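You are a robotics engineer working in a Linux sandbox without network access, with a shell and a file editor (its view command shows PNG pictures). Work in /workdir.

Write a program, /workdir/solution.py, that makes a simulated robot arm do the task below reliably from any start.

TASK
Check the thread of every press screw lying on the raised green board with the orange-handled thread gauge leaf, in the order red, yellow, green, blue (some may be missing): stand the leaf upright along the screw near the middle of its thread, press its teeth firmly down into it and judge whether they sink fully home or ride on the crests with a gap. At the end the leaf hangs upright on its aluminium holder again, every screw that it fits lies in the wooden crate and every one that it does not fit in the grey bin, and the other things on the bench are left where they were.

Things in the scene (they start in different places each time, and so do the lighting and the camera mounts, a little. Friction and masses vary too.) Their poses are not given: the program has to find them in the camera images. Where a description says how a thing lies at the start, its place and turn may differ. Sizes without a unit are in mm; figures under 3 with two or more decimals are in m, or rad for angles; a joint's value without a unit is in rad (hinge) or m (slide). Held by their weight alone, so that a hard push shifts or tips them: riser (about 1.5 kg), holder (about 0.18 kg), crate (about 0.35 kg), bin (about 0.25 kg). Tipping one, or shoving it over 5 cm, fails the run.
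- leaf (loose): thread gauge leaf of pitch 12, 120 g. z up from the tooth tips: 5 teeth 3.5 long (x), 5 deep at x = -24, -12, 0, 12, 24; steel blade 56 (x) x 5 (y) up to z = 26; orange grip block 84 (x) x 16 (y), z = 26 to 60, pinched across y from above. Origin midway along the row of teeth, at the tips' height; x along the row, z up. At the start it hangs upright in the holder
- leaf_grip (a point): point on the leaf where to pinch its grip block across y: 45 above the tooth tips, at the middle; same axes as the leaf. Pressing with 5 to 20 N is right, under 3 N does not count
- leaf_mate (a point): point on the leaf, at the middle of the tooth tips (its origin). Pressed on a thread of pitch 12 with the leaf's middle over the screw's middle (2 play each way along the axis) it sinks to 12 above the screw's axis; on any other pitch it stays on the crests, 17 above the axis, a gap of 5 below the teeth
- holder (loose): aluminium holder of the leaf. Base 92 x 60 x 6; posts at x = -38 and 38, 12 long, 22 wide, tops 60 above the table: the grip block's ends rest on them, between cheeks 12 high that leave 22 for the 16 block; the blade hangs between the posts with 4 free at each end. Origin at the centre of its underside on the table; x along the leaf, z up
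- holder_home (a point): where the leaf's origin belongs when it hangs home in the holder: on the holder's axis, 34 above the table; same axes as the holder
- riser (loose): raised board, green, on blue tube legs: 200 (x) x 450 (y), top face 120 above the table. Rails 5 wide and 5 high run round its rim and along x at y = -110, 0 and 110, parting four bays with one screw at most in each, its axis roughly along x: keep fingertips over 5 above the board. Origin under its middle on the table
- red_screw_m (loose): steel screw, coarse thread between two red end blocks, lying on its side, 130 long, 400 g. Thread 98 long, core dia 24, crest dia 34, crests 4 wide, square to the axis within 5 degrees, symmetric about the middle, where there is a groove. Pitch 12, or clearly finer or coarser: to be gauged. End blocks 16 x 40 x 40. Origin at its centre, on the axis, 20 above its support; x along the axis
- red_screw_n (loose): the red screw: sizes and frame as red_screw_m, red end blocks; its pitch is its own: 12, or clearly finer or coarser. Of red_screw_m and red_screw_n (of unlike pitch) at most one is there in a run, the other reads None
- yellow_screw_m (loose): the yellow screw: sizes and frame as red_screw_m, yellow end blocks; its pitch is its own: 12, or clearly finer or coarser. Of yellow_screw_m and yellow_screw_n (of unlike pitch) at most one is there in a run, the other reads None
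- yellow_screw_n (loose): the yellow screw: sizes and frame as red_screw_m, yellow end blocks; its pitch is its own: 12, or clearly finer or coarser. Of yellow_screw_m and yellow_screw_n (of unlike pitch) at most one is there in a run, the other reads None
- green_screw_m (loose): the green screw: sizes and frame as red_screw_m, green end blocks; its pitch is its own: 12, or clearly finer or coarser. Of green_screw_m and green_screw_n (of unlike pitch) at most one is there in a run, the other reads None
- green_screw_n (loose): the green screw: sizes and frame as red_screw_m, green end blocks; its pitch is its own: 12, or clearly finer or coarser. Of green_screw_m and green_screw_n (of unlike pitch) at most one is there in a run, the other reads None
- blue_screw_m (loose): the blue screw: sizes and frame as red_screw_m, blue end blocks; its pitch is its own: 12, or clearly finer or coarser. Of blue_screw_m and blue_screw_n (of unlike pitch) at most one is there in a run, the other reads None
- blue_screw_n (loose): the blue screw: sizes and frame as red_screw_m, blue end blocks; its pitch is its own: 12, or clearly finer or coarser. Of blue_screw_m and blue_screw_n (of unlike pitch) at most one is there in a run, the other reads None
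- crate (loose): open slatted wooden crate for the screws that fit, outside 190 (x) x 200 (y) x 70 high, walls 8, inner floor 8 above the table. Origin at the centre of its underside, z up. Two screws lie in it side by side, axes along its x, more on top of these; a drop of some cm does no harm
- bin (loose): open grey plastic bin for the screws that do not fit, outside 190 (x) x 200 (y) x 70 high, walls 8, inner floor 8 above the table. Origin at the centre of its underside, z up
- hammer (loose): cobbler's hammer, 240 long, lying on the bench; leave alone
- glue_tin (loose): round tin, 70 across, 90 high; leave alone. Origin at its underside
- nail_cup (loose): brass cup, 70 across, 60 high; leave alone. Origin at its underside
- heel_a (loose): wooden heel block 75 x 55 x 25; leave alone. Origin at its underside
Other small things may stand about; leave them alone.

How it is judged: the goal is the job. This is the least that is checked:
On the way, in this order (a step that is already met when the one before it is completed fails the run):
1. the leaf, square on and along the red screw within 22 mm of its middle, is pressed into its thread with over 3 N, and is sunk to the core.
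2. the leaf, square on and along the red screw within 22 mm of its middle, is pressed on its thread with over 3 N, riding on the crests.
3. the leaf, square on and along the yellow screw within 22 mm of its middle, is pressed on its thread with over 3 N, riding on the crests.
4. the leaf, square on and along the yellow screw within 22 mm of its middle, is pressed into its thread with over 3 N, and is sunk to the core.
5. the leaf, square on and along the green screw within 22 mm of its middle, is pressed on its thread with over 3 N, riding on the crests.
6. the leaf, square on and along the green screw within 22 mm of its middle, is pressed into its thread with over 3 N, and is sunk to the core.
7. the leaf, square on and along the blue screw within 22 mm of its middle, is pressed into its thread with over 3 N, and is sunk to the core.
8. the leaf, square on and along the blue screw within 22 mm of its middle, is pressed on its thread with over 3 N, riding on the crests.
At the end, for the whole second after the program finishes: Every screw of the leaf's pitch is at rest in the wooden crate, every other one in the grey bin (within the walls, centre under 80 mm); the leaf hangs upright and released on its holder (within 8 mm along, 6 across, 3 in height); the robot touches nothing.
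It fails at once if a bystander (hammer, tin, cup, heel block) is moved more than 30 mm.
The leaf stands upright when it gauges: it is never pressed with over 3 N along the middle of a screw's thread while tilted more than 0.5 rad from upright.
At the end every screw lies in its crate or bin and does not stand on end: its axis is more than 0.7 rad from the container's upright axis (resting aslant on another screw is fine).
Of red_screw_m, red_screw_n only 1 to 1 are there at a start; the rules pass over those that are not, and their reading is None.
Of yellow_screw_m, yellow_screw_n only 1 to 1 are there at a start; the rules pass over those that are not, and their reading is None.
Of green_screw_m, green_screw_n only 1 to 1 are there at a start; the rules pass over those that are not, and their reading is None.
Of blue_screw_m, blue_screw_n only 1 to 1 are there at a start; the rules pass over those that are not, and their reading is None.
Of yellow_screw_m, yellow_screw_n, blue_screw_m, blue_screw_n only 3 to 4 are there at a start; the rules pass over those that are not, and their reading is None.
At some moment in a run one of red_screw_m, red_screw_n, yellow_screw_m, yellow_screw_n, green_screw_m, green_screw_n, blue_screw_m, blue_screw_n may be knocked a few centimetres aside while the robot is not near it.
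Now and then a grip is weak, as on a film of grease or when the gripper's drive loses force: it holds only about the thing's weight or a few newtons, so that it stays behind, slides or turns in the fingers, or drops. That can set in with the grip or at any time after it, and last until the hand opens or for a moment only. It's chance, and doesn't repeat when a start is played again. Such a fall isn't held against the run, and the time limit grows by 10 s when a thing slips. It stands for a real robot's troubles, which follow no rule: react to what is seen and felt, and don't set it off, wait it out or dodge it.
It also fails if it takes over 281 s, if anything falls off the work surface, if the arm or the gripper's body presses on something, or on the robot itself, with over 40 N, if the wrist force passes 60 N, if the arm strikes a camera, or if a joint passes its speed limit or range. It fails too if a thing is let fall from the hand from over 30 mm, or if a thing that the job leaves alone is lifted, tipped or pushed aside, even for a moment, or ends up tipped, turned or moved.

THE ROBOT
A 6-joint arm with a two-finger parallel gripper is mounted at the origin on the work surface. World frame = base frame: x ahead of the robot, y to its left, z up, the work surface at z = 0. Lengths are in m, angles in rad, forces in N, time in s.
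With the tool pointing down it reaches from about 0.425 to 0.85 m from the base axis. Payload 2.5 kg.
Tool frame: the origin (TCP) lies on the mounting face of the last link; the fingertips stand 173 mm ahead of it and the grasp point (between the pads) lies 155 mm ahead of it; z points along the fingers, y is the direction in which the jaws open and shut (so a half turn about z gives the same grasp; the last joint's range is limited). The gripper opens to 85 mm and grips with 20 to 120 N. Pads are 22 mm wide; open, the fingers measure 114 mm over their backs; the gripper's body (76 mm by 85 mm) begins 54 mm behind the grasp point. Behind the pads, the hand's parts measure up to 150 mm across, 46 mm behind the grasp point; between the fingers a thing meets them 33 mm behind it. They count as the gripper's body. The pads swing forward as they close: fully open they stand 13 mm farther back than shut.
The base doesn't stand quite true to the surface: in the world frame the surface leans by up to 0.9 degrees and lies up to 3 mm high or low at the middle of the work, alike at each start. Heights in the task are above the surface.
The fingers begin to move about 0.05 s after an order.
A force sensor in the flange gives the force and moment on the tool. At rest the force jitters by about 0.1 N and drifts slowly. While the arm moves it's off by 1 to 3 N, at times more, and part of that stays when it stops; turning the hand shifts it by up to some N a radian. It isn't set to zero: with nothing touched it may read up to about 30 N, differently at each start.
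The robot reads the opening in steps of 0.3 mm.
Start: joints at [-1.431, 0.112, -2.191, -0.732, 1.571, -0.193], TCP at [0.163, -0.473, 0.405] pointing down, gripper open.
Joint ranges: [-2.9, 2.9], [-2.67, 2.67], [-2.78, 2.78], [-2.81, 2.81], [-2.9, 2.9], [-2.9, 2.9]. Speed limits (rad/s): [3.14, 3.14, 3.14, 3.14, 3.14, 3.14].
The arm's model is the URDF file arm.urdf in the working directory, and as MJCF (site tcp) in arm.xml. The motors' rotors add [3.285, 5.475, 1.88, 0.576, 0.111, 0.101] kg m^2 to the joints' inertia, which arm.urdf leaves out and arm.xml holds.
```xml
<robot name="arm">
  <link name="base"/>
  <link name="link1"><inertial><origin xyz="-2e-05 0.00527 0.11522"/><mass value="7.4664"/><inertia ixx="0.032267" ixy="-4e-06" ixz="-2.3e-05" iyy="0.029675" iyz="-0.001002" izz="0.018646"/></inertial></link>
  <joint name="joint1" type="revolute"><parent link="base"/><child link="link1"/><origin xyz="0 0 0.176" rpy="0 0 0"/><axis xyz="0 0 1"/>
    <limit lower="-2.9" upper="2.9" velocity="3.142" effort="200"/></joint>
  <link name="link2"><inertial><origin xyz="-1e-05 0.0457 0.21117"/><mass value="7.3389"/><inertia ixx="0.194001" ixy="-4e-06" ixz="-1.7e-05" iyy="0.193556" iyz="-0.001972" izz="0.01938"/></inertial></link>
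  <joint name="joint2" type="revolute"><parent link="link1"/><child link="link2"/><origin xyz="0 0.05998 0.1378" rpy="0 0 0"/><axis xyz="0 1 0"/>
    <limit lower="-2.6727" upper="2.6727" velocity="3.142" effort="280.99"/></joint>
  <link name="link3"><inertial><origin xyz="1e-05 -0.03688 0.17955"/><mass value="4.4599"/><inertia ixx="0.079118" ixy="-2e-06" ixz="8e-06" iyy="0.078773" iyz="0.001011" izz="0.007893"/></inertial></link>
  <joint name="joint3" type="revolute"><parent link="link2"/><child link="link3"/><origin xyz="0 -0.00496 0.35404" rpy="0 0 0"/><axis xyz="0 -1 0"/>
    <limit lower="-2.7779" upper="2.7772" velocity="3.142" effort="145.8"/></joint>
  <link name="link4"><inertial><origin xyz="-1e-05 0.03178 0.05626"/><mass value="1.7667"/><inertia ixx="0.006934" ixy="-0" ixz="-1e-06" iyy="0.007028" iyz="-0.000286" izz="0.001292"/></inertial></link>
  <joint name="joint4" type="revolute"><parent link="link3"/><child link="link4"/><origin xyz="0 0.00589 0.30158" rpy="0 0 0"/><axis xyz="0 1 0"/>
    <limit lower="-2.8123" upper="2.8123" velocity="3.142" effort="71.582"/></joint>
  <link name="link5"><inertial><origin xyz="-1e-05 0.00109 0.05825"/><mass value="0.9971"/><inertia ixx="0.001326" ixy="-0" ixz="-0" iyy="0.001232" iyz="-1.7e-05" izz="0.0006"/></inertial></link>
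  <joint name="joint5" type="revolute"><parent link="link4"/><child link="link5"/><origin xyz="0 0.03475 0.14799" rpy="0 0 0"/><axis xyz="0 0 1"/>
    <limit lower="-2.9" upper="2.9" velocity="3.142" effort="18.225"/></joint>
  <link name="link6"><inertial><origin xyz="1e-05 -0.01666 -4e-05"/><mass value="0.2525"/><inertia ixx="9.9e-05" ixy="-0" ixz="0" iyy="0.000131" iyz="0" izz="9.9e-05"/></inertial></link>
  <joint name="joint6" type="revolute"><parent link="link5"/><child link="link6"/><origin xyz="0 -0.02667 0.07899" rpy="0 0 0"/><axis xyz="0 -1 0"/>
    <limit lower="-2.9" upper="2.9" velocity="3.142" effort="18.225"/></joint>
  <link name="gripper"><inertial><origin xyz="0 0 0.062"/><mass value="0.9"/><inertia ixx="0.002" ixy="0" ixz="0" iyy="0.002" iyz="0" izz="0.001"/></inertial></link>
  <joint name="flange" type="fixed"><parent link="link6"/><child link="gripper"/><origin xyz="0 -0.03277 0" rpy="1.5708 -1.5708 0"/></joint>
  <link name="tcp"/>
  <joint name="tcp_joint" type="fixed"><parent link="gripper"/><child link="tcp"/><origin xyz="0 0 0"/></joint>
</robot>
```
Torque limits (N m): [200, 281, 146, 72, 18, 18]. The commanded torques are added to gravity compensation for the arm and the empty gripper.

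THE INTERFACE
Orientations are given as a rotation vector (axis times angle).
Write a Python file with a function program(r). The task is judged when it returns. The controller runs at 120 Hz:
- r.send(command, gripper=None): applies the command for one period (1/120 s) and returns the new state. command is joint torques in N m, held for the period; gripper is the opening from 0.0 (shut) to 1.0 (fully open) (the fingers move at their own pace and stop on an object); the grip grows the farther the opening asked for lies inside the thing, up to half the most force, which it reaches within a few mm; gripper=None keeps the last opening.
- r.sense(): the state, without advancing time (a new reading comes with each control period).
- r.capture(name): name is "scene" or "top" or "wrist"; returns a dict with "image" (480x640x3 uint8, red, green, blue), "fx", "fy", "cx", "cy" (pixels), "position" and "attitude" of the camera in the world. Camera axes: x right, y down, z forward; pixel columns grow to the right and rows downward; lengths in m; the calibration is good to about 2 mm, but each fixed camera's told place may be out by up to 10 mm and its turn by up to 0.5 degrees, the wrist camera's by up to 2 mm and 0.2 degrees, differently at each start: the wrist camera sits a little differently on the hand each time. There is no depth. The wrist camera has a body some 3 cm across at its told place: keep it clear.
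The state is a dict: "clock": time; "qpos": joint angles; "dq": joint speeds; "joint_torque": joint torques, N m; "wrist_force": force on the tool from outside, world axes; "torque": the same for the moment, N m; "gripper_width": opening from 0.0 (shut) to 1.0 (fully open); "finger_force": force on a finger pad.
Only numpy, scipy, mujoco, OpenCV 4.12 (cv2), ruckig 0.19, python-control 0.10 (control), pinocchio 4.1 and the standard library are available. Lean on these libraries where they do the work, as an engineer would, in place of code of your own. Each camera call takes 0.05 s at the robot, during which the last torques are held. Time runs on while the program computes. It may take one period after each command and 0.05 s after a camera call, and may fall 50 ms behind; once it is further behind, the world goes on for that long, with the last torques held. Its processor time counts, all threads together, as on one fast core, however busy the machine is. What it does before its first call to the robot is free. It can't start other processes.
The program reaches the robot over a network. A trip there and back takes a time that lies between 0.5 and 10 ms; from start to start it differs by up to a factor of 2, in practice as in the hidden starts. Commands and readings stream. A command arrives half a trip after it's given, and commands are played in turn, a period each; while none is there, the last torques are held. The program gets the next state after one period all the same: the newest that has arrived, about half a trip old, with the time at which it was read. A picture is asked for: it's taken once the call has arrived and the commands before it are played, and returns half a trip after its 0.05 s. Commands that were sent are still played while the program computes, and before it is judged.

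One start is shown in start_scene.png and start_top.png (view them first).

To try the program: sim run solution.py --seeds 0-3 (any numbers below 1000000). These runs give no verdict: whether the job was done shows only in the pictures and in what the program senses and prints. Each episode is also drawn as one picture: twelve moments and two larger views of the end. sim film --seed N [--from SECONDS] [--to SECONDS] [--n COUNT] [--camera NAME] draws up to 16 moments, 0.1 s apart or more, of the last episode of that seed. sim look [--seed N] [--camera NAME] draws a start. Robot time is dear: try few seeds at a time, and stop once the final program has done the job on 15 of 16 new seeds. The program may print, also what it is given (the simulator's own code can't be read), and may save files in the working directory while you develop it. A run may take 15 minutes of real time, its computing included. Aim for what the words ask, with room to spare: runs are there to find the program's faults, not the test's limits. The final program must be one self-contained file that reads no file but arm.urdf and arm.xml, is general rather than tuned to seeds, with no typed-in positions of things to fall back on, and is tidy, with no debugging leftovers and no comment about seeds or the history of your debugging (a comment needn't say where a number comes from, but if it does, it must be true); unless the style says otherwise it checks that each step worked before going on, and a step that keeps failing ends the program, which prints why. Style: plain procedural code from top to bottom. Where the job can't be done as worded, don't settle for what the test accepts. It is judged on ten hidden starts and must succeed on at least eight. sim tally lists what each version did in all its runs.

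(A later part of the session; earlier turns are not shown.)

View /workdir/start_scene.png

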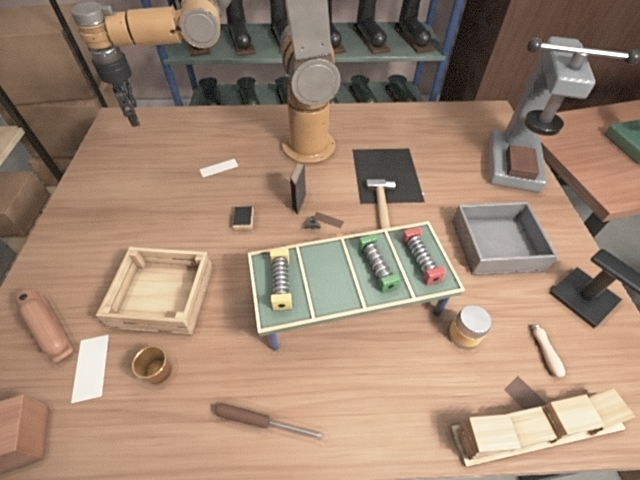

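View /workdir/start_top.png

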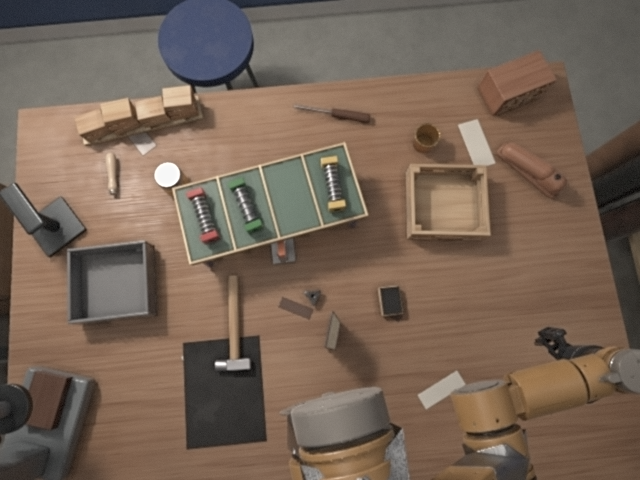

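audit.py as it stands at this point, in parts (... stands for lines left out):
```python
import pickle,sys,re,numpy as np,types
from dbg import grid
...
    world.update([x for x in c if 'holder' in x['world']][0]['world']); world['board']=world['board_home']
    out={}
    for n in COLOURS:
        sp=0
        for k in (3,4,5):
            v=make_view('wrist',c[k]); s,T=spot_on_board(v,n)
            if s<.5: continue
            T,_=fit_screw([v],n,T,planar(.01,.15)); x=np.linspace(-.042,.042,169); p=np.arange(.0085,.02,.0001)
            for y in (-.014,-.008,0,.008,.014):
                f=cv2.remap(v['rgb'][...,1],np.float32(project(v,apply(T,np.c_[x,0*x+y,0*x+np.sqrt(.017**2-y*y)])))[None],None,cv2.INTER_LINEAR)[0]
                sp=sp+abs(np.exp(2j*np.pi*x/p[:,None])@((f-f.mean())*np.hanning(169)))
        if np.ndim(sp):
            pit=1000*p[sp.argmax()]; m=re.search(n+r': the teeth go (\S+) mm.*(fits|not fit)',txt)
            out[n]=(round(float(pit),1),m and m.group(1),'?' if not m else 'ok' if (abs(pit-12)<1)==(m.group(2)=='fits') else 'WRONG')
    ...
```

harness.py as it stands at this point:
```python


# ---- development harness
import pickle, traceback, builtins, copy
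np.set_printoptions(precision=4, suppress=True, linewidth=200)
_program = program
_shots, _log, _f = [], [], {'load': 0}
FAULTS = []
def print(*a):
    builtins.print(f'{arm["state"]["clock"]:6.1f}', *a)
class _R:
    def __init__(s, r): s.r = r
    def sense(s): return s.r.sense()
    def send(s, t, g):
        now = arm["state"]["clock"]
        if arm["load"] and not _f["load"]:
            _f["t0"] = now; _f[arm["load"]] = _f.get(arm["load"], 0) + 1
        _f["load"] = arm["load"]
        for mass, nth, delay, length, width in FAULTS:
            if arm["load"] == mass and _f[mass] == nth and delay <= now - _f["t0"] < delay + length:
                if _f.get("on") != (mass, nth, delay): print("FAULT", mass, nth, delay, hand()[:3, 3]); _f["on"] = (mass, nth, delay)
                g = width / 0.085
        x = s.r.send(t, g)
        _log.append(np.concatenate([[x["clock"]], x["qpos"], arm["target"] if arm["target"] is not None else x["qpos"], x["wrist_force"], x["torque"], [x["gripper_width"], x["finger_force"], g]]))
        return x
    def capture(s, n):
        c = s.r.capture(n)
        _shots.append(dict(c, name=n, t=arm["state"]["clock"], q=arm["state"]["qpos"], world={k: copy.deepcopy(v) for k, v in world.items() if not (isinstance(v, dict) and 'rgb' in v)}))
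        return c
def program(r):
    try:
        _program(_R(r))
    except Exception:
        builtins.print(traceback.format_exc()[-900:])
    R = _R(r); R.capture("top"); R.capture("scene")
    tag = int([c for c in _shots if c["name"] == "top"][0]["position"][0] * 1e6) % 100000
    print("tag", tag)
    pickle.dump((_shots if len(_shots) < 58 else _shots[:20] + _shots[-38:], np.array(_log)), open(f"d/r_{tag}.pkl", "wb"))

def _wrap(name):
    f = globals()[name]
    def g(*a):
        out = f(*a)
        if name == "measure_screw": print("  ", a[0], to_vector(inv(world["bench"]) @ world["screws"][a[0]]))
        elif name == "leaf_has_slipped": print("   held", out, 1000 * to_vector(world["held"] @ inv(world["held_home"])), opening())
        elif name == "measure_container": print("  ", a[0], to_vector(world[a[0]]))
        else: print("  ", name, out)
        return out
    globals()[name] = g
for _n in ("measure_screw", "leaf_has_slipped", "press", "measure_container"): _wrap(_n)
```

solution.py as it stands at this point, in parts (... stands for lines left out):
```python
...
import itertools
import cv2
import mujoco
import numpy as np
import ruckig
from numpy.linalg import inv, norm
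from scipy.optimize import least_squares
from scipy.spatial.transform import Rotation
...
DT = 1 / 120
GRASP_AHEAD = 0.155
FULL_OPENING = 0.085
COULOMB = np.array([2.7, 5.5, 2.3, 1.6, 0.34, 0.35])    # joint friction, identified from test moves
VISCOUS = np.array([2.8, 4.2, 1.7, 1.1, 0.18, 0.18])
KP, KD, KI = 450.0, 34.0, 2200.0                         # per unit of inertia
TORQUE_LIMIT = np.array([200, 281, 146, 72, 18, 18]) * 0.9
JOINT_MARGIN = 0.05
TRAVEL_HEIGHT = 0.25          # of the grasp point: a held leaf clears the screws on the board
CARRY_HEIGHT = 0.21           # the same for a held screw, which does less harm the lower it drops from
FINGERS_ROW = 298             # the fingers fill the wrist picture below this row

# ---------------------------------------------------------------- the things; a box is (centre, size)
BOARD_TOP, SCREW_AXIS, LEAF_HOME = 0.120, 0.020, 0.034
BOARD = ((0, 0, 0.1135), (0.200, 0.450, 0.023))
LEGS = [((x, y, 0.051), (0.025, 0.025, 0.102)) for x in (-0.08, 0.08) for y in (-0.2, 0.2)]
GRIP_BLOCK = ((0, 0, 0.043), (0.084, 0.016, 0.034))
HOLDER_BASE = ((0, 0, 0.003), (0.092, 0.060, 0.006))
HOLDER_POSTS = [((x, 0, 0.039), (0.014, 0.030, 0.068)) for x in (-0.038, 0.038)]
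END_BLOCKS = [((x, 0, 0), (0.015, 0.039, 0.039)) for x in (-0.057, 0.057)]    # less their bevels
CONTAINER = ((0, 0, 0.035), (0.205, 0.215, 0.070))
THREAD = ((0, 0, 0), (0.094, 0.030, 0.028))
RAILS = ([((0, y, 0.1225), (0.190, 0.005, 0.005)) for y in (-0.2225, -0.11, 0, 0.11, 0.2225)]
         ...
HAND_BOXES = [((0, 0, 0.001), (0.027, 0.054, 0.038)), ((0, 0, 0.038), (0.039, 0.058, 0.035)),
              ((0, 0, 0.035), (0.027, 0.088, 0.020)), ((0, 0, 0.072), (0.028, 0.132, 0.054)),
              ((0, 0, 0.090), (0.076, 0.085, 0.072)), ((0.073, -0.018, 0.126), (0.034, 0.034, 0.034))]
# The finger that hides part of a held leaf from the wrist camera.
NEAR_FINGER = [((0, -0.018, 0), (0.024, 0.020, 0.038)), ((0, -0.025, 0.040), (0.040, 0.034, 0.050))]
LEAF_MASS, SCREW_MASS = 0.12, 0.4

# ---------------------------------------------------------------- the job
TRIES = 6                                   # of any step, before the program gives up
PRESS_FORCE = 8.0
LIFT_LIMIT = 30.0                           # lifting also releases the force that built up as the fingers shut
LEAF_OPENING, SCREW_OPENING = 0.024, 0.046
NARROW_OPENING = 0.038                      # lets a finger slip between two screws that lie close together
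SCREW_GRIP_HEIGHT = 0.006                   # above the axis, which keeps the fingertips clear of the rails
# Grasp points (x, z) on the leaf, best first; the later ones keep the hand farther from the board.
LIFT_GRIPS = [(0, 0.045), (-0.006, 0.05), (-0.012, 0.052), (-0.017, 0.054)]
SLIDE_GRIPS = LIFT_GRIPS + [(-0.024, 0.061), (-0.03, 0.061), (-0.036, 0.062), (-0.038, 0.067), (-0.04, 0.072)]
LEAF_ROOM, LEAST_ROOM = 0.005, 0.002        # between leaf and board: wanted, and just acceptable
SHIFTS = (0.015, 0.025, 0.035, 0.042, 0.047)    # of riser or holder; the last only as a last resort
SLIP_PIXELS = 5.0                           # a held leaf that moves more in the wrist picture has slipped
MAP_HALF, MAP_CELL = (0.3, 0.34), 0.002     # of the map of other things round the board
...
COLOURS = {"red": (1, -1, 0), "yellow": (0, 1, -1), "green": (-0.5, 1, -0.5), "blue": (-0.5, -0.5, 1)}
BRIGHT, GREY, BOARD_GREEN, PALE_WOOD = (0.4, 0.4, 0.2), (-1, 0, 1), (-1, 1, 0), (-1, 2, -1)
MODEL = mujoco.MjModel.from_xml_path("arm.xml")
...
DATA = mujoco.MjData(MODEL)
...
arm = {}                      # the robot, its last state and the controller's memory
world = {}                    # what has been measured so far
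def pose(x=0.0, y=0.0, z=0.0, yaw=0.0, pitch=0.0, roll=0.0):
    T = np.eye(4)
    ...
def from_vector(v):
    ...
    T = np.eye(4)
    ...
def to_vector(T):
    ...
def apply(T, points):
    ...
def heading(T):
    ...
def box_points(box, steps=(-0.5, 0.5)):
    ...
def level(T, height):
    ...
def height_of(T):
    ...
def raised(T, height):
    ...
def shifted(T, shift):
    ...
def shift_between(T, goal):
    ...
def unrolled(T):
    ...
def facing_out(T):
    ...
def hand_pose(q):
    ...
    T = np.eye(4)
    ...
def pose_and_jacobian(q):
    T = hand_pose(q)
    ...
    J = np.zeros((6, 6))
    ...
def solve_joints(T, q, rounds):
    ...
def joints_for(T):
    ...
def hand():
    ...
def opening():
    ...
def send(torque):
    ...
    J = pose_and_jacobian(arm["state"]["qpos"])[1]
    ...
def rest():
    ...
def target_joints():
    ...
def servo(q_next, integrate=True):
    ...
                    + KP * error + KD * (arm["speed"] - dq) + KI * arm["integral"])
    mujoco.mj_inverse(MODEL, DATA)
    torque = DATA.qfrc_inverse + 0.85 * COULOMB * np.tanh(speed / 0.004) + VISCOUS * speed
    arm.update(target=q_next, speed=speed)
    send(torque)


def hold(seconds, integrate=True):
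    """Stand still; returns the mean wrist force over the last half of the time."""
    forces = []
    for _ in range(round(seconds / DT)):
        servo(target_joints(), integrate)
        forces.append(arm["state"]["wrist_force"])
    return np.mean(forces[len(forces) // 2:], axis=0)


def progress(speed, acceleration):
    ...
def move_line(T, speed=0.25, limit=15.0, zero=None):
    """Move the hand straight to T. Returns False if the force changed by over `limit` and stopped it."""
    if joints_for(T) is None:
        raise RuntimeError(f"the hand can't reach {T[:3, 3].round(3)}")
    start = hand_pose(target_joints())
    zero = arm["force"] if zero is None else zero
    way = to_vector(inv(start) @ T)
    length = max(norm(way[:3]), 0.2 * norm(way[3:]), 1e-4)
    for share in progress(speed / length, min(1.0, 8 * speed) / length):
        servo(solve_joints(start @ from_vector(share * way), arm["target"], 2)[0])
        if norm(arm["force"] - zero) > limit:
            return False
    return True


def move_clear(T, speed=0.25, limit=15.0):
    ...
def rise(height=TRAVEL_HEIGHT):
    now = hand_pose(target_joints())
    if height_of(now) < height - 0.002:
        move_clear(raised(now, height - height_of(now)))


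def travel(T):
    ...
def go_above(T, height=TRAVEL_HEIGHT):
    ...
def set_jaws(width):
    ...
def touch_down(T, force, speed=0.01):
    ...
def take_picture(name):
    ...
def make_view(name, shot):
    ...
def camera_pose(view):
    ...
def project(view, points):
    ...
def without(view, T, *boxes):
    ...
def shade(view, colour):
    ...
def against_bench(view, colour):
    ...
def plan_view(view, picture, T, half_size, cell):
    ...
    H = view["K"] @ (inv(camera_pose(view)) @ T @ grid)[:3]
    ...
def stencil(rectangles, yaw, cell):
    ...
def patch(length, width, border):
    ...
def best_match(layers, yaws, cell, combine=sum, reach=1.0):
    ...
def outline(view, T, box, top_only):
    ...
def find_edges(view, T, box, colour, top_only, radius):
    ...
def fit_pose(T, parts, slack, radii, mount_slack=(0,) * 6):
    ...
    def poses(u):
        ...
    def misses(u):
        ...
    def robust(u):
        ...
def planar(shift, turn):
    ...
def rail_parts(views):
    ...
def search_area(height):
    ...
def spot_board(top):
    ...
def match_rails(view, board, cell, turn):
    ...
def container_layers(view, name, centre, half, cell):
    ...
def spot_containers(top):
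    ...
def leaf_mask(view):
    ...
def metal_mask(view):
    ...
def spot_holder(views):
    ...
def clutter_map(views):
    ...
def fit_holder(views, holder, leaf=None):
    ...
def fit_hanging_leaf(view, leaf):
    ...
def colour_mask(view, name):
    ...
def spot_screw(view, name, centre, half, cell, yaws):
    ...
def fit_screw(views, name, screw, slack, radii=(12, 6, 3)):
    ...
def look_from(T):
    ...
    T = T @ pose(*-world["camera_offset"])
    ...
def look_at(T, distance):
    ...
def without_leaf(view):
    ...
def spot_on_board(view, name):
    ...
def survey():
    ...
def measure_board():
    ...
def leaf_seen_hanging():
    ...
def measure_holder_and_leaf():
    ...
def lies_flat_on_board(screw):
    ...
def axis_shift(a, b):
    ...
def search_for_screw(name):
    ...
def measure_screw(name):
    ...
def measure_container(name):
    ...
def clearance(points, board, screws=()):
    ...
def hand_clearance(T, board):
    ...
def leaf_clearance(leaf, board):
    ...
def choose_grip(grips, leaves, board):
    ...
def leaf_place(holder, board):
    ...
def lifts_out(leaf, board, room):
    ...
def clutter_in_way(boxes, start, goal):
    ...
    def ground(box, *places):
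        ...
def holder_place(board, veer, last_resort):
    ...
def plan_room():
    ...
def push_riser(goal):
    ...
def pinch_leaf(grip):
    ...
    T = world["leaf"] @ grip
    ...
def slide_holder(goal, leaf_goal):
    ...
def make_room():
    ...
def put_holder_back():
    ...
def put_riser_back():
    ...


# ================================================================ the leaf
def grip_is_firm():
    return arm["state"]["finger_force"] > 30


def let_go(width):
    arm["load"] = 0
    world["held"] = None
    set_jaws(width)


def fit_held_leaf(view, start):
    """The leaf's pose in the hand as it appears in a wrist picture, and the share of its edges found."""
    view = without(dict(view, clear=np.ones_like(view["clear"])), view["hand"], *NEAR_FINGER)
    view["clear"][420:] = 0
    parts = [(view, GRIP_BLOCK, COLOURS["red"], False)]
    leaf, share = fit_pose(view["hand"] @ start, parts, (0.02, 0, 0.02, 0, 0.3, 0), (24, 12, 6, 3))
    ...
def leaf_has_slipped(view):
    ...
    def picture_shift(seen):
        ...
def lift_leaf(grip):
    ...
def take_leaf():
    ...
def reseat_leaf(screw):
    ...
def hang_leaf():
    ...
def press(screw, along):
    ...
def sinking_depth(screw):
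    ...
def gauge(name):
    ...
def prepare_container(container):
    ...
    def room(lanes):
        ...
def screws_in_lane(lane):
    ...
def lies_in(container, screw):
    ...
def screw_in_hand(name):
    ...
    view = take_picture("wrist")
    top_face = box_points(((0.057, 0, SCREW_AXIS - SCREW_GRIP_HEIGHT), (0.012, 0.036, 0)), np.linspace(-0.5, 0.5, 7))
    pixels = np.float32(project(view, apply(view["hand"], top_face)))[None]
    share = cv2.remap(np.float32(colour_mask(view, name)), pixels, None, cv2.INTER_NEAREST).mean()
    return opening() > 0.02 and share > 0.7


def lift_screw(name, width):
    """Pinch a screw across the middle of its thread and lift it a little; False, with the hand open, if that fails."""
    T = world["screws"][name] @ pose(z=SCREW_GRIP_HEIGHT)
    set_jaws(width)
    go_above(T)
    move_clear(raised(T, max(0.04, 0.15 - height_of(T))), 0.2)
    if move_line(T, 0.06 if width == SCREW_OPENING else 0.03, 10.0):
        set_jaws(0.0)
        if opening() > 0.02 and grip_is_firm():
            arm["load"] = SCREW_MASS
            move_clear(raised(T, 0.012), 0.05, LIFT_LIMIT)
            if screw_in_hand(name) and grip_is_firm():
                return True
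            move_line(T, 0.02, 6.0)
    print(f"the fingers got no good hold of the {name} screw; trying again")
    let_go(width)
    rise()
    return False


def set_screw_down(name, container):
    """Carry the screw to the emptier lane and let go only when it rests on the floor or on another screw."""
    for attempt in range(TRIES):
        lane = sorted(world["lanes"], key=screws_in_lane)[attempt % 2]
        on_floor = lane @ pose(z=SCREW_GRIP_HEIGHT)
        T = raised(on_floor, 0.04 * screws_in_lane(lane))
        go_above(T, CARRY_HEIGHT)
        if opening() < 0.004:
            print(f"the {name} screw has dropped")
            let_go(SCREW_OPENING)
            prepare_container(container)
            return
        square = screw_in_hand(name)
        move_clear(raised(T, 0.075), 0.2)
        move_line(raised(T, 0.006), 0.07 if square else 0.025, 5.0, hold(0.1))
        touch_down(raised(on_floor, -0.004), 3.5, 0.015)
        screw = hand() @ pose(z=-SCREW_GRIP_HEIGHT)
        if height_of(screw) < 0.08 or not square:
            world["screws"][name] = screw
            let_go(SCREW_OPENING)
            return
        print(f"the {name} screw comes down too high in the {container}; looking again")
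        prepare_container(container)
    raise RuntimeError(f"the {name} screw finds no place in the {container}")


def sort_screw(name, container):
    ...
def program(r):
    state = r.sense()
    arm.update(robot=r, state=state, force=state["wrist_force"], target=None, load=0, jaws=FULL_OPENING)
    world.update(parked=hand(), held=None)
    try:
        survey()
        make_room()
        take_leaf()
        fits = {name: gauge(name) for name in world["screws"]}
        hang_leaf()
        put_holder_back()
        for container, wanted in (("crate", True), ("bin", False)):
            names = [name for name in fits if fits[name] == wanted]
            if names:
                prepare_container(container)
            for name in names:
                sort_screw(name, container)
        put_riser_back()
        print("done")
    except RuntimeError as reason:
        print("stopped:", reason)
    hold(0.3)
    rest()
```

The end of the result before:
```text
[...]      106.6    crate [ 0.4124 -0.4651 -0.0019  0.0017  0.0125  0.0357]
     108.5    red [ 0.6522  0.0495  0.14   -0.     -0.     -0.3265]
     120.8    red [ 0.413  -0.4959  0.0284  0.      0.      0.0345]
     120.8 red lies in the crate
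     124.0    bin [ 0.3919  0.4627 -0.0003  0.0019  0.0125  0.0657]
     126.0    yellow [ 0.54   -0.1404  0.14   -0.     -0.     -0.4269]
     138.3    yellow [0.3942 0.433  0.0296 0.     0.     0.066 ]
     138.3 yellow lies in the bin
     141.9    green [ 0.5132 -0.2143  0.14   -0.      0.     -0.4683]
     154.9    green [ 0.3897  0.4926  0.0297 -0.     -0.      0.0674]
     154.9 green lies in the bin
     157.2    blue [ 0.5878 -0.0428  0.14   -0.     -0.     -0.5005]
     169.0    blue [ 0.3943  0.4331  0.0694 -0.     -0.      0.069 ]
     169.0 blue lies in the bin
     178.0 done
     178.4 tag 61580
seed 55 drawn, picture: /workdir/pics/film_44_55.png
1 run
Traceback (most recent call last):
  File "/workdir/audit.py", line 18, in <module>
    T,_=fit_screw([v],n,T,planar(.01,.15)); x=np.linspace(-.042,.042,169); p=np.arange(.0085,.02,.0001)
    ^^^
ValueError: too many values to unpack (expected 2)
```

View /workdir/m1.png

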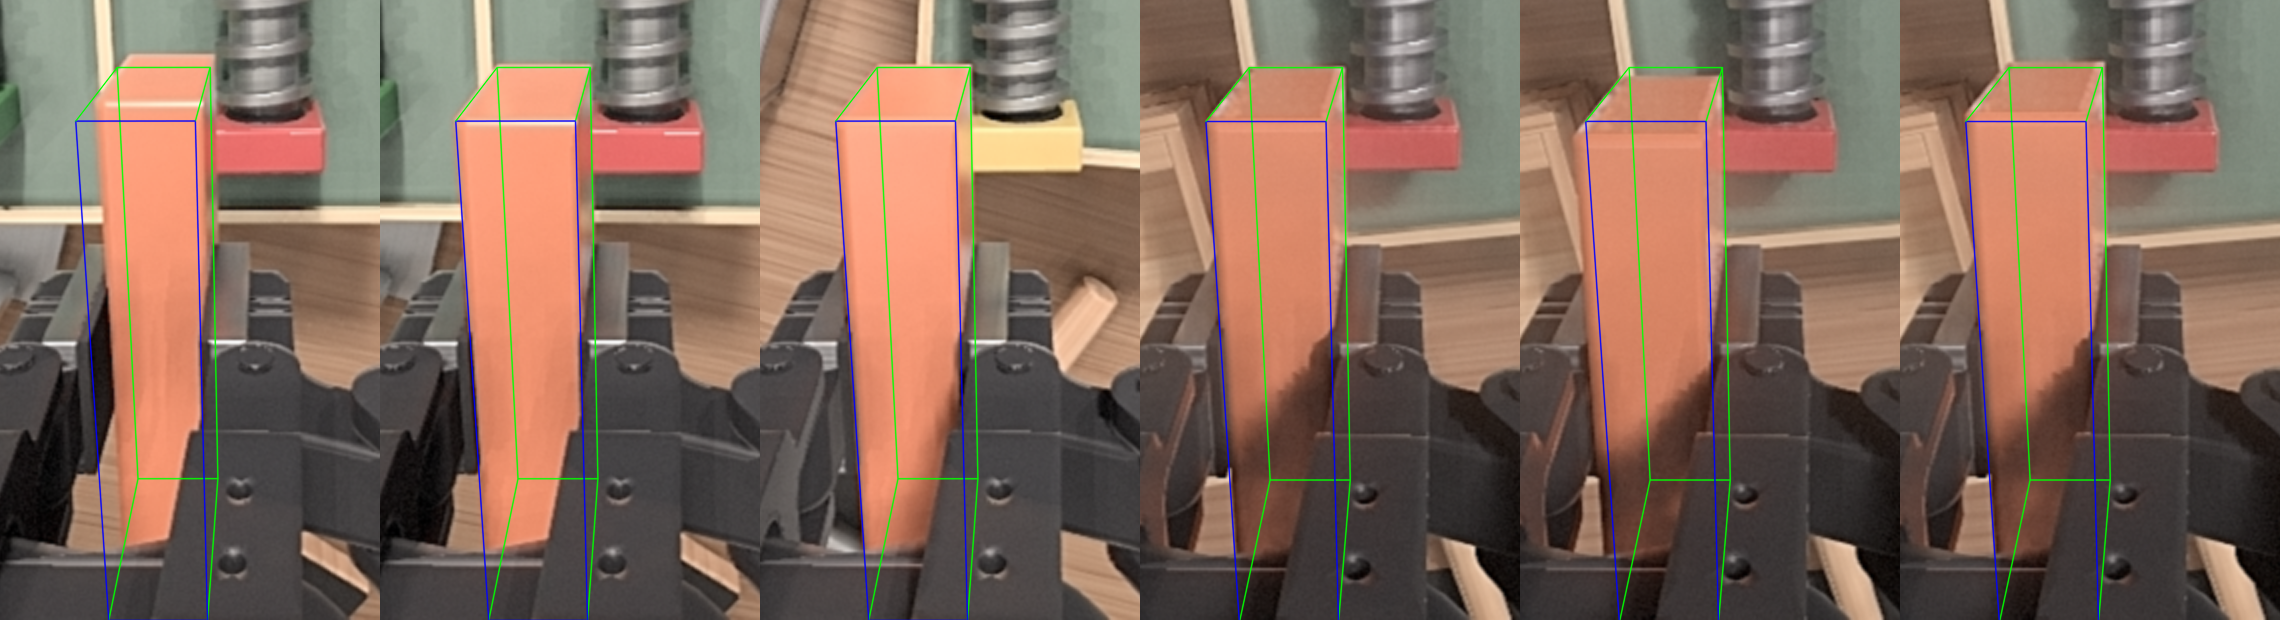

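```bash
cd /workdir && python3 - <<'E'
def rep(s,old,new):
    assert s.count(old)==1,(s.count(old),old)
    return s.replace(old,new)
s=open('solution.py').read()
s=rep(s,'move_clear(raised(now, height - height_of(now)))','move_clear(raised(now, height - height_of(now)), limit=LIFT_LIMIT)')
s=rep(s,'# lifting also releases the force that built up as the fingers shut','# force change allowed on lifting, which releases any contact force')
open('solution.py','w').write(s)
E
sed -i 's/T,_=fit_screw/T=fit_screw/' audit.py; cat solution.py harness.py > dev.py
python3 audit.py 10 105 55 | grep -E "==|pitch|weak"
sed 's/^FAULTS = \[\]/FAULTS = [(0.4,1,2.0,0.4,0.04)]/' dev.py > fa.py; sim run fa.py --seeds 102 > o102.txt; tail -n +42 o102.txt
```

View /workdir/m1.png

```text
== seed 10: ran (161.32 s, 2.07 s of it while the program computed)  {'wrist_N': 12.01, 'joint_speed': 0.58} 86571
    pitch/depth {'red': (12.0, '4.9', 'ok'), 'green': (16.1, '-0.1', 'ok'), 'blue': (12.0, '4.9', 'ok')}
    grips 7 weak [('91.2', 'after', '0.25', 'for', '3.03', 'N', '18.3'), ('133.5', 'after', '0.25', 'for', '1.51', 'N', '7.3')]
== seed 105: ran (153.62 s, 2.43 s of it while the program computed)  {'wrist_N': 9.1, 'joint_speed': 0.58} 55911
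    pitch/depth {'red': (15.8, '-0.1', 'ok'), 'yellow': (12.0, '4.9', 'ok'), 'green': (15.9, '-0.0', 'ok')}
    grips 9 weak [('26.1', 'after', '0.01', 'for', '0.06', 'N', '0.0'), ('126.8', 'after', '0.0', 'for', '0.22', 'N', '0.0')]
== seed 55: ran (179.82 s, 1.86 s of it while the program computed)  {'wrist_N': 16.94, 'joint_speed': 0.58} 61580
    pitch/depth {'red': (12.0, '4.9', 'ok'), 'yellow': (9.0, '0.0', 'ok'), 'green': (16.0, '-0.1', 'ok'), 'blue': (9.0, '-0.0', 'ok')}
    grips 7 weak [('23.9', 'after', '0.26', 'for', '2.56', 'N', '12.8')]
     108.9    crate [ 0.4397 -0.4916 -0.0027  0.0028  0.0118  0.12  ]
     110.7    yellow [ 0.6457  0.0636  0.14   -0.      0.     -0.2311]
     114.6 the fingers got no good hold of the yellow screw; trying again
seed 102 drawn, picture: /workdir/pics/film_47_102.png
1 run
```

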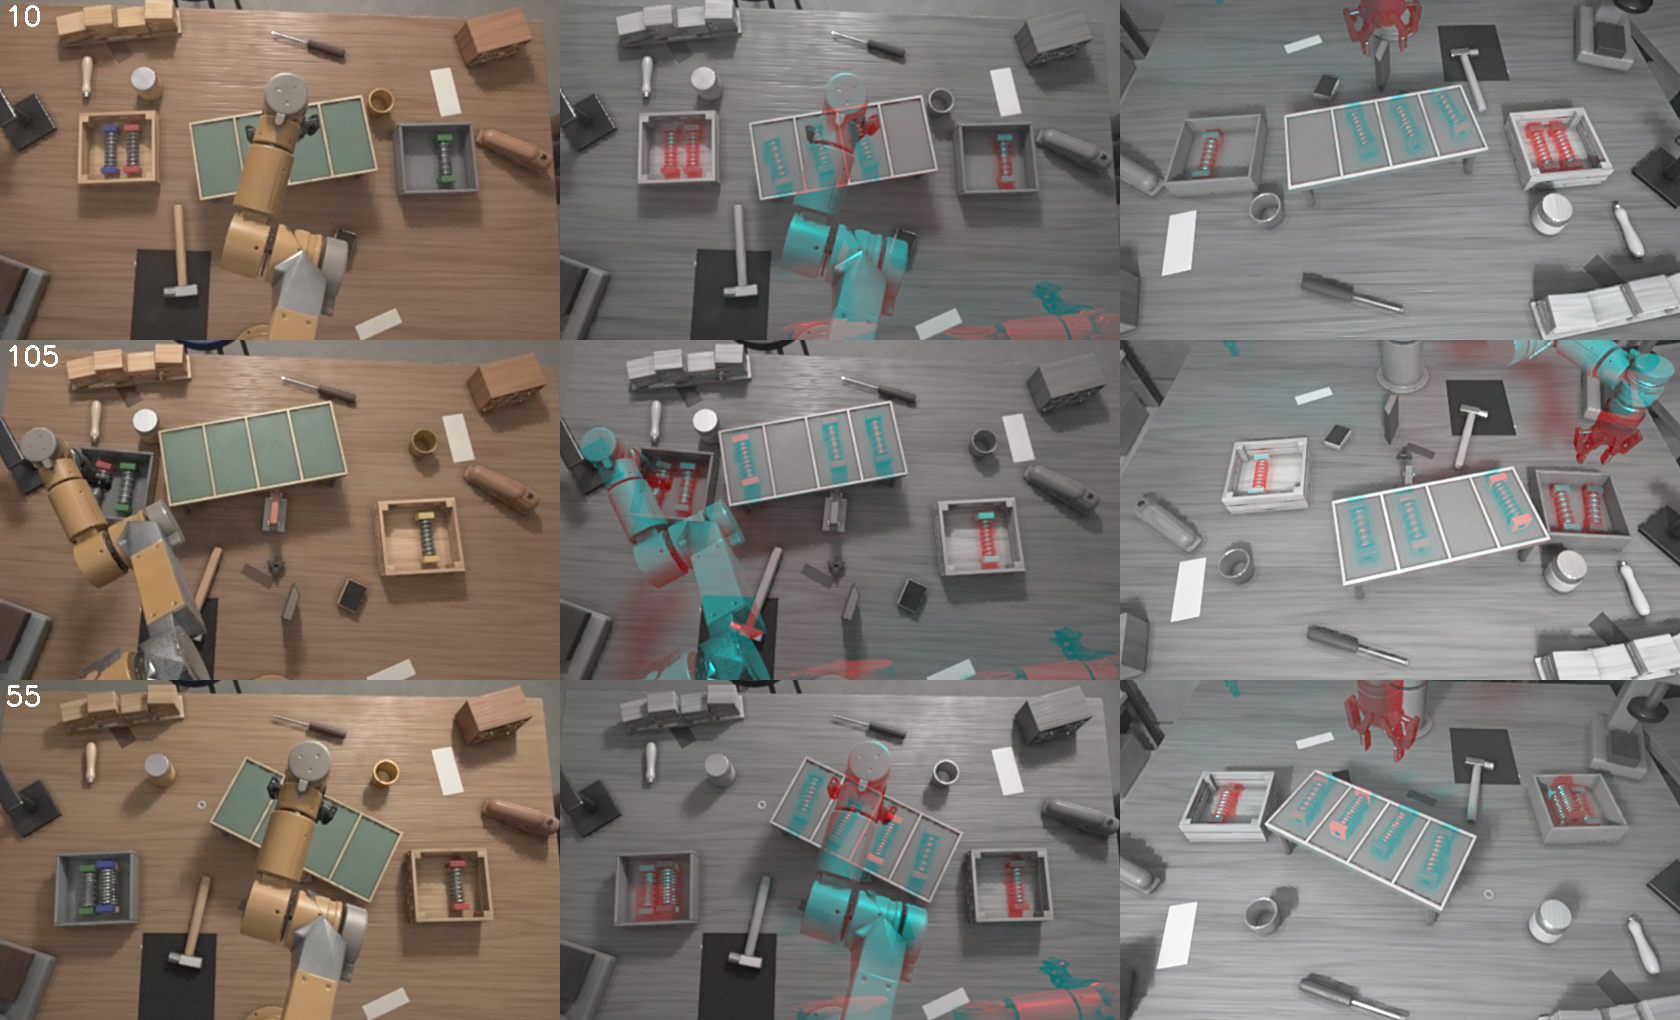

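```bash
cd /workdir && head -4 o102.txt; tail -8 o102.txt; wc o102.txt
```

View /workdir/pics/film_47_102.png

```text
seed 102: stopped at 115.10 s: the force at the wrist passed 60 N (115.1 s, 1.52 s of it while the program computed)
  peaks (forces smoothed over 0.04 s; joint_speed as a share of its limit): {'wrist_N': 60.45, 'joint_speed': 0.58}
  printed:
       9.2 screws on the board: red, yellow, green, blue
      87.2    held False [0. 0. 0. 0. 0. 0.] 0.01526516393442623
      87.2 blue: the teeth go 0.0 mm below the crests: it does not fit
      90.6    held False [0. 0. 0. 0. 0. 0.] 0.01526516393442623
     108.9    crate [ 0.4397 -0.4916 -0.0027  0.0028  0.0118  0.12  ]
     110.7    yellow [ 0.6457  0.0636  0.14   -0.      0.     -0.2311]
     114.6 the fingers got no good hold of the yellow screw; trying again
seed 102 drawn, picture: /workdir/pics/film_47_102.png
1 run
  46  373 2708 o102.txt
```

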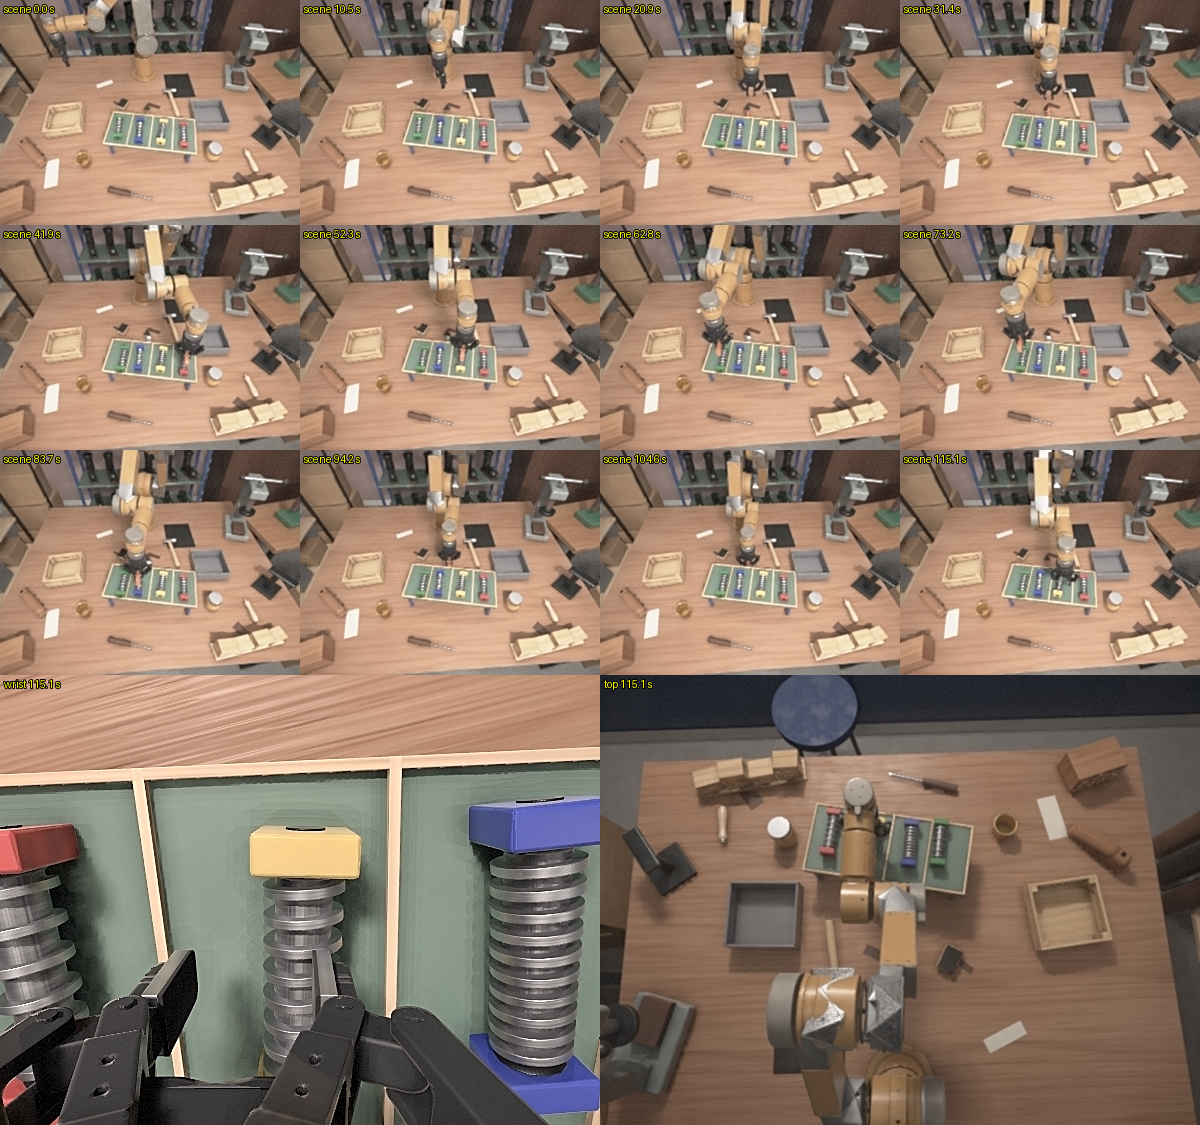

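```bash
cd /workdir && sim film --seed 102 --from 110.5 --to 115.1 --n 16 --camera wrist
```

View /workdir/pics/part_3_102.png

```text
picture: /workdir/pics/part_3_102.png
```

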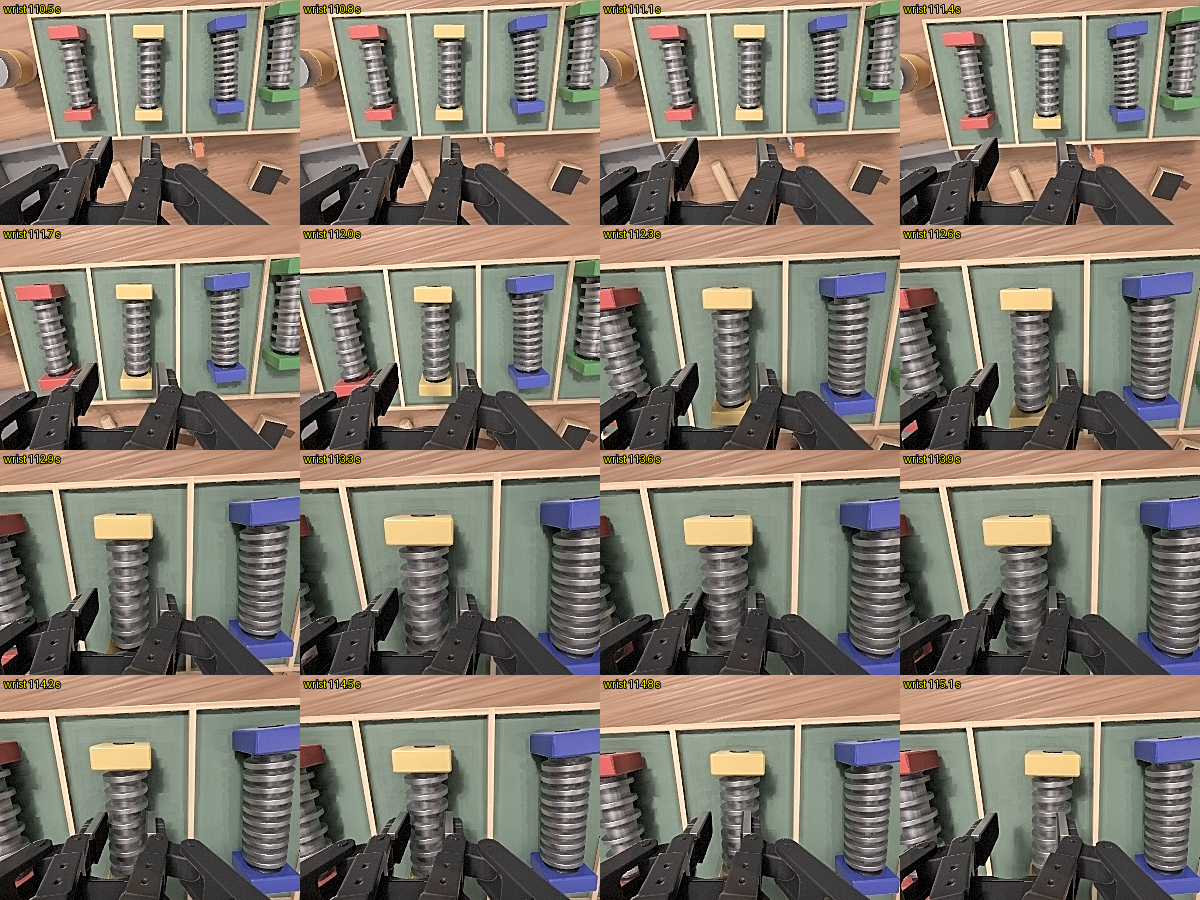

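```bash
cd /workdir && python3 - <<'E'
import glob,pickle,numpy as np
out=[]
for f in glob.glob('d/r_*.pkl'):
    try: c,L=pickle.load(open(f,'rb'))
    except Exception: continue
    F=L[:,13:16]-L[0,13:16]; k=np.ones(5)/5
    n=np.linalg.norm(np.c_[[np.convolve(F[:,i],k,'same') for i in range(3)]],axis=0)
    out.append((round(np.median(n),1),round(n.max(),1)))
print([tuple(map(float,o)) for o in out])
def rep(s,old,new):
    assert s.count(old)==1,(s.count(old),old)
    return s.replace(old,new)
s=open('solution.py').read()
s=rep(s,'''def hold(seconds, integrate=True):''','''def giving_way(q):
    """The joint target q, stepped along with the force on the hand if that is too great."""
    push = arm["force"] - arm["unloaded"]
    if norm(push) < OVERLOAD:
        return q
    return q + np.linalg.solve(pose_and_jacobian(q)[1], np.r_[0.0004 * push / norm(push), 0, 0, 0])


def hold(seconds, integrate=True):''')
s=rep(s,'servo(target_joints(), integrate)','servo(giving_way(target_joints()), integrate)')
s=rep(s,'''JOINT_MARGIN = 0.05
''','''JOINT_MARGIN = 0.05
OVERLOAD = 30.0               # force at which a standing hand gives way
''')
s=rep(s,'''    arm.update(robot=r, state=state, force=state["wrist_force"], target=None, load=0, jaws=FULL_OPENING)
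''','''    arm.update(robot=r, state=state, target=None, load=0, jaws=FULL_OPENING,
               force=state["wrist_force"], unloaded=state["wrist_force"])
''')
s=rep(s,'''    """Move the hand straight to T. Returns False if the force changed by over `limit` and stopped it."""''',
'''    """Move the hand straight to T. Returns False if a force of over `limit` stopped it; a push ahead doesn't."""''')
s=rep(s,'''    for share in progress(speed / length, min(1.0, 8 * speed) / length):
        servo(solve_joints(start @ from_vector(share * way), arm["target"], 2)[0])
        if norm(arm["force"] - zero) > limit:
''','''    ahead = (T - start)[:3, 3] / length
    for share in progress(speed / length, min(1.0, 8 * speed) / length):
        servo(solve_joints(start @ from_vector(share * way), arm["target"], 2)[0])
        push = arm["force"] - zero
        if norm(push - max(push @ ahead, 0) * ahead) > limit:
''')
s=rep(s,'''def let_go(width):
    arm["load"] = 0
    world["held"] = None
''','''def let_go(width):
    """Open the fingers. If they have lost the thing they may stand on it, so they draw back first."""
    arm["load"] = 0
    world["held"] = None
    if opening() < width / 2:
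        rise(height_of(hand()) + 0.02)
''')
i=s.index('def lift_screw'); j=s.index('def set_screw_down')
s=s[:i]+'''def lift_screw(name, width):
    """Pinch a screw across the middle of its thread and lift it; False, with the hand open, if that fails."""
    T = world["screws"][name] @ pose(z=SCREW_GRIP_HEIGHT)
    set_jaws(width)
    go_above(T)
    move_clear(raised(T, max(0.04, 0.15 - height_of(T))), 0.2)
    if move_line(T, 0.06 if width == SCREW_OPENING else 0.03, 10.0):
        set_jaws(0.0)
        if opening() > 0.02 and grip_is_firm():
            arm["load"] = SCREW_MASS
            move_clear(raised(T, 0.004), 0.03, LIFT_LIMIT)
            if grip_is_firm():
                rise(CARRY_HEIGHT)
                if opening() > 0.02 and grip_is_firm():
                    return True
                if opening() > 0.02:
                    touch_down(T, 6.0, 0.05)
    print(f"the fingers got no good hold of the {name} screw; trying again")
    let_go(width)
    rise()
    return False


'''+s[j:]
open('solution.py','w').write(s)
E
cat solution.py harness.py > dev.py
sed 's/^FAULTS = \[\]/FAULTS = [(0.4,1,0.1,0.40,0.036),(0.4,2,0.3,0.2,0.036),(0.4,3,0.35,0.25,0.036),(0.4,5,0.75,3,0.0332),(0.4,7,4.6,0.3,0.04)]/' dev.py > fb.py
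sed 's/^FAULTS = \[\]/FAULTS = [(0.4,1,1.45,0.4,0.04)]/' dev.py > fa.py
(sim run fa.py --seeds 102 > o102.txt &  sim run fb.py --seeds 101 > o101.txt; wait); cat o102.txt o101.txt | grep -v "held False\|  press"
```

```text
[(1.0, 4.1), (2.1, 20.0), (3.1, 10.1), (2.5, 13.4), (3.1, 11.3), (2.3, 9.7), (1.2, 16.0), (1.8, 9.6), (1.2, 3.6), (3.8, 10.2), (1.3, 4.3), (2.0, 5.7), (3.1, 10.6), (2.3, 15.6), (2.5, 11.1), (2.7, 10.7), (2.5, 5.1), (3.2, 9.4), (1.6, 14.4), (1.7, 14.2)]
seed 102: ran (202.49 s, 1.88 s of it while the program computed)
  peaks (forces smoothed over 0.04 s; joint_speed as a share of its limit): {'wrist_N': 14.45, 'joint_speed': 0.58}
  printed:
       9.1 screws on the board: red, yellow, green, blue
      11.7 the board overhangs the leaf: easing the riser back 15 mm
      20.6 the board overhangs the leaf: drawing the holder out 33 mm
      37.8    red [ 0.6698  0.1674  0.14   -0.      0.     -0.1659]
      49.7    red [ 0.6698  0.1674  0.14   -0.     -0.     -0.1654]
      49.7 red: the teeth go -0.1 mm below the crests: it does not fit
      51.0    yellow [ 0.6457  0.0633  0.14   -0.      0.     -0.2318]
      59.2    yellow [ 0.6456  0.0631  0.14   -0.     -0.     -0.2281]
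      59.2 yellow: the teeth go 4.9 mm below the crests: it fits
      61.9    green [ 0.6302 -0.1284  0.14   -0.     -0.     -0.134 ]
      73.9    green [ 0.6302 -0.1285  0.14   -0.      0.     -0.1334]
      73.9 green: the teeth go -0.1 mm below the crests: it does not fit
      75.1    blue [ 0.6311 -0.0485  0.14   -0.      0.     -0.119 ]
      87.1    blue [ 0.6311 -0.0484  0.14   -0.     -0.     -0.1167]
      87.1 blue: the teeth go 0.0 mm below the crests: it does not fit
     109.0    crate [ 0.4397 -0.4916 -0.0028  0.0029  0.0119  0.12  ]
     110.9    yellow [ 0.6457  0.0632  0.14   -0.     -0.     -0.2318]
     115.3 FAULT 0.4 1 1.45 [0.6529 0.0252 0.2067]
     117.2 the yellow screw has dropped
     119.6    crate [ 0.4397 -0.4916 -0.0028  0.0029  0.0119  0.12  ]
     124.2    yellow [ 0.656  -0.0237  0.1429 -0.0034 -0.0367 -0.1832]
     126.4 the fingers got no good hold of the yellow screw; trying again
     128.3    yellow [ 0.6556 -0.0238  0.1429  0.     -0.     -0.1838]
     140.5    yellow [ 0.444  -0.5217  0.0287 -0.     -0.      0.1225]
     140.5 yellow lies in the crate
     143.5    bin [ 0.4645  0.3754 -0.0011  0.002   0.0121 -0.03  ]
     144.7    red [ 0.6699  0.1675  0.14   -0.     -0.     -0.1657]
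     150.1 the red screw has dropped
     152.5    bin [ 0.4645  0.3754 -0.0011  0.002   0.0121 -0.03  ]
     153.8    red [ 0.6728  0.175   0.14   -0.      0.     -0.1872]
     164.7    red [ 0.4638  0.3457  0.0291 -0.      0.     -0.0308]
     164.7 red lies in the bin
     166.9    green [ 0.6301 -0.1283  0.14   -0.     -0.     -0.1342]
     178.6    green [ 0.4658  0.4058  0.0293 -0.     -0.     -0.029 ]
     178.6 green lies in the bin
     181.4    blue [ 0.625  -0.0701  0.14   -0.     -0.     -0.0935]
     192.6    blue [ 0.4641  0.3459  0.0692 -0.      0.     -0.0319]
     192.6 blue lies in the bin
     200.6 done
     201.1 tag 60675
seed 102 drawn, picture: /workdir/pics/film_48_102.png
1 run
seed 101: ran (178.97 s, 1.68 s of it while the program computed)
  peaks (forces smoothed over 0.04 s; joint_speed as a share of its limit): {'wrist_N': 27.87, 'joint_speed': 0.58}
  printed:
       9.1 screws on the board: red, yellow, green, blue
      11.7 the board overhangs the leaf: drawing the holder out 9 mm
      28.1    red [ 0.653   0.0224  0.14   -0.      0.     -0.3858]
      40.1    red [ 0.6529  0.0223  0.14   -0.     -0.     -0.3867]
      40.1 red: the teeth go -0.1 mm below the crests: it does not fit
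      41.7    yellow [ 0.5753 -0.1759  0.14    0.     -0.     -0.2892]
      50.1    yellow [ 0.5753 -0.1759  0.14    0.      0.     -0.2896]
      50.1 yellow: the teeth go 4.9 mm below the crests: it fits
      51.4    green [ 0.63   -0.0846  0.14   -0.      0.     -0.3226]
      59.7    green [ 0.63   -0.0846  0.14   -0.     -0.     -0.3233]
      59.7 green: the teeth go 4.9 mm below the crests: it fits
      61.3    blue [ 0.6889  0.129   0.14    0.      0.     -0.3893]
      73.1    blue [ 0.6889  0.129   0.14   -0.     -0.     -0.3906]
      73.1 blue: the teeth go 0.0 mm below the crests: it does not fit
      94.2    crate [ 0.4916 -0.4219 -0.0032  0.0025  0.0118  0.0607]
      95.5    yellow [ 0.5754 -0.1758  0.14   -0.      0.     -0.291 ]
      98.6 FAULT 0.4 1 0.1 [ 0.5777 -0.1763  0.1432]
      98.9 the fingers got no good hold of the yellow screw; trying again
     100.8    yellow [ 0.5751 -0.1753  0.14    0.     -0.     -0.293 ]
     104.7 FAULT 0.4 2 0.3 [ 0.576  -0.1754  0.1445]
     104.8 the fingers got no good hold of the yellow screw; trying again
     106.7    yellow [ 0.5747 -0.1751  0.14   -0.      0.     -0.2953]
     110.5 FAULT 0.4 3 0.35 [ 0.5763 -0.1752  0.1457]
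     111.2 the fingers got no good hold of the yellow screw; trying again
     113.4    yellow [ 0.574  -0.1744  0.14   -0.      0.     -0.2982]
     124.8    yellow [ 0.4933 -0.4523  0.0316  0.      0.      0.0874]
     124.8 yellow lies in the crate
     126.9    green [ 0.63   -0.0845  0.14   -0.      0.     -0.324 ]
     130.5 FAULT 0.4 5 0.75 [ 0.6327 -0.0849  0.1802]
     132.6 the fingers got no good hold of the green screw; trying again
     134.6    green [ 0.6304 -0.0841  0.14    0.      0.     -0.3214]
     146.4    green [ 0.4899 -0.3923  0.0286 -0.      0.      0.0615]
     146.4 green lies in the crate
     149.2    bin [ 0.4183  0.3238 -0.0008  0.0014  0.012  -0.1193]
     151.5    red [ 0.6162  0.0054  0.14   -0.      0.     -0.3464]
     159.0 FAULT 0.4 7 4.6 [0.4156 0.2939 0.0697]
     164.4    red [ 0.4168  0.2929  0.0288 -0.001  -0.0096 -0.2029]
     164.4 red lies in the bin
     166.1    blue [ 0.689   0.1292  0.14    0.     -0.     -0.3925]
     177.2    blue [ 0.422   0.3541  0.0291 -0.     -0.     -0.1205]
     177.2 blue lies in the bin
     177.2 done
     177.6 tag 61810
seed 101 drawn, picture: /workdir/pics/film_49_101.png
1 run
```

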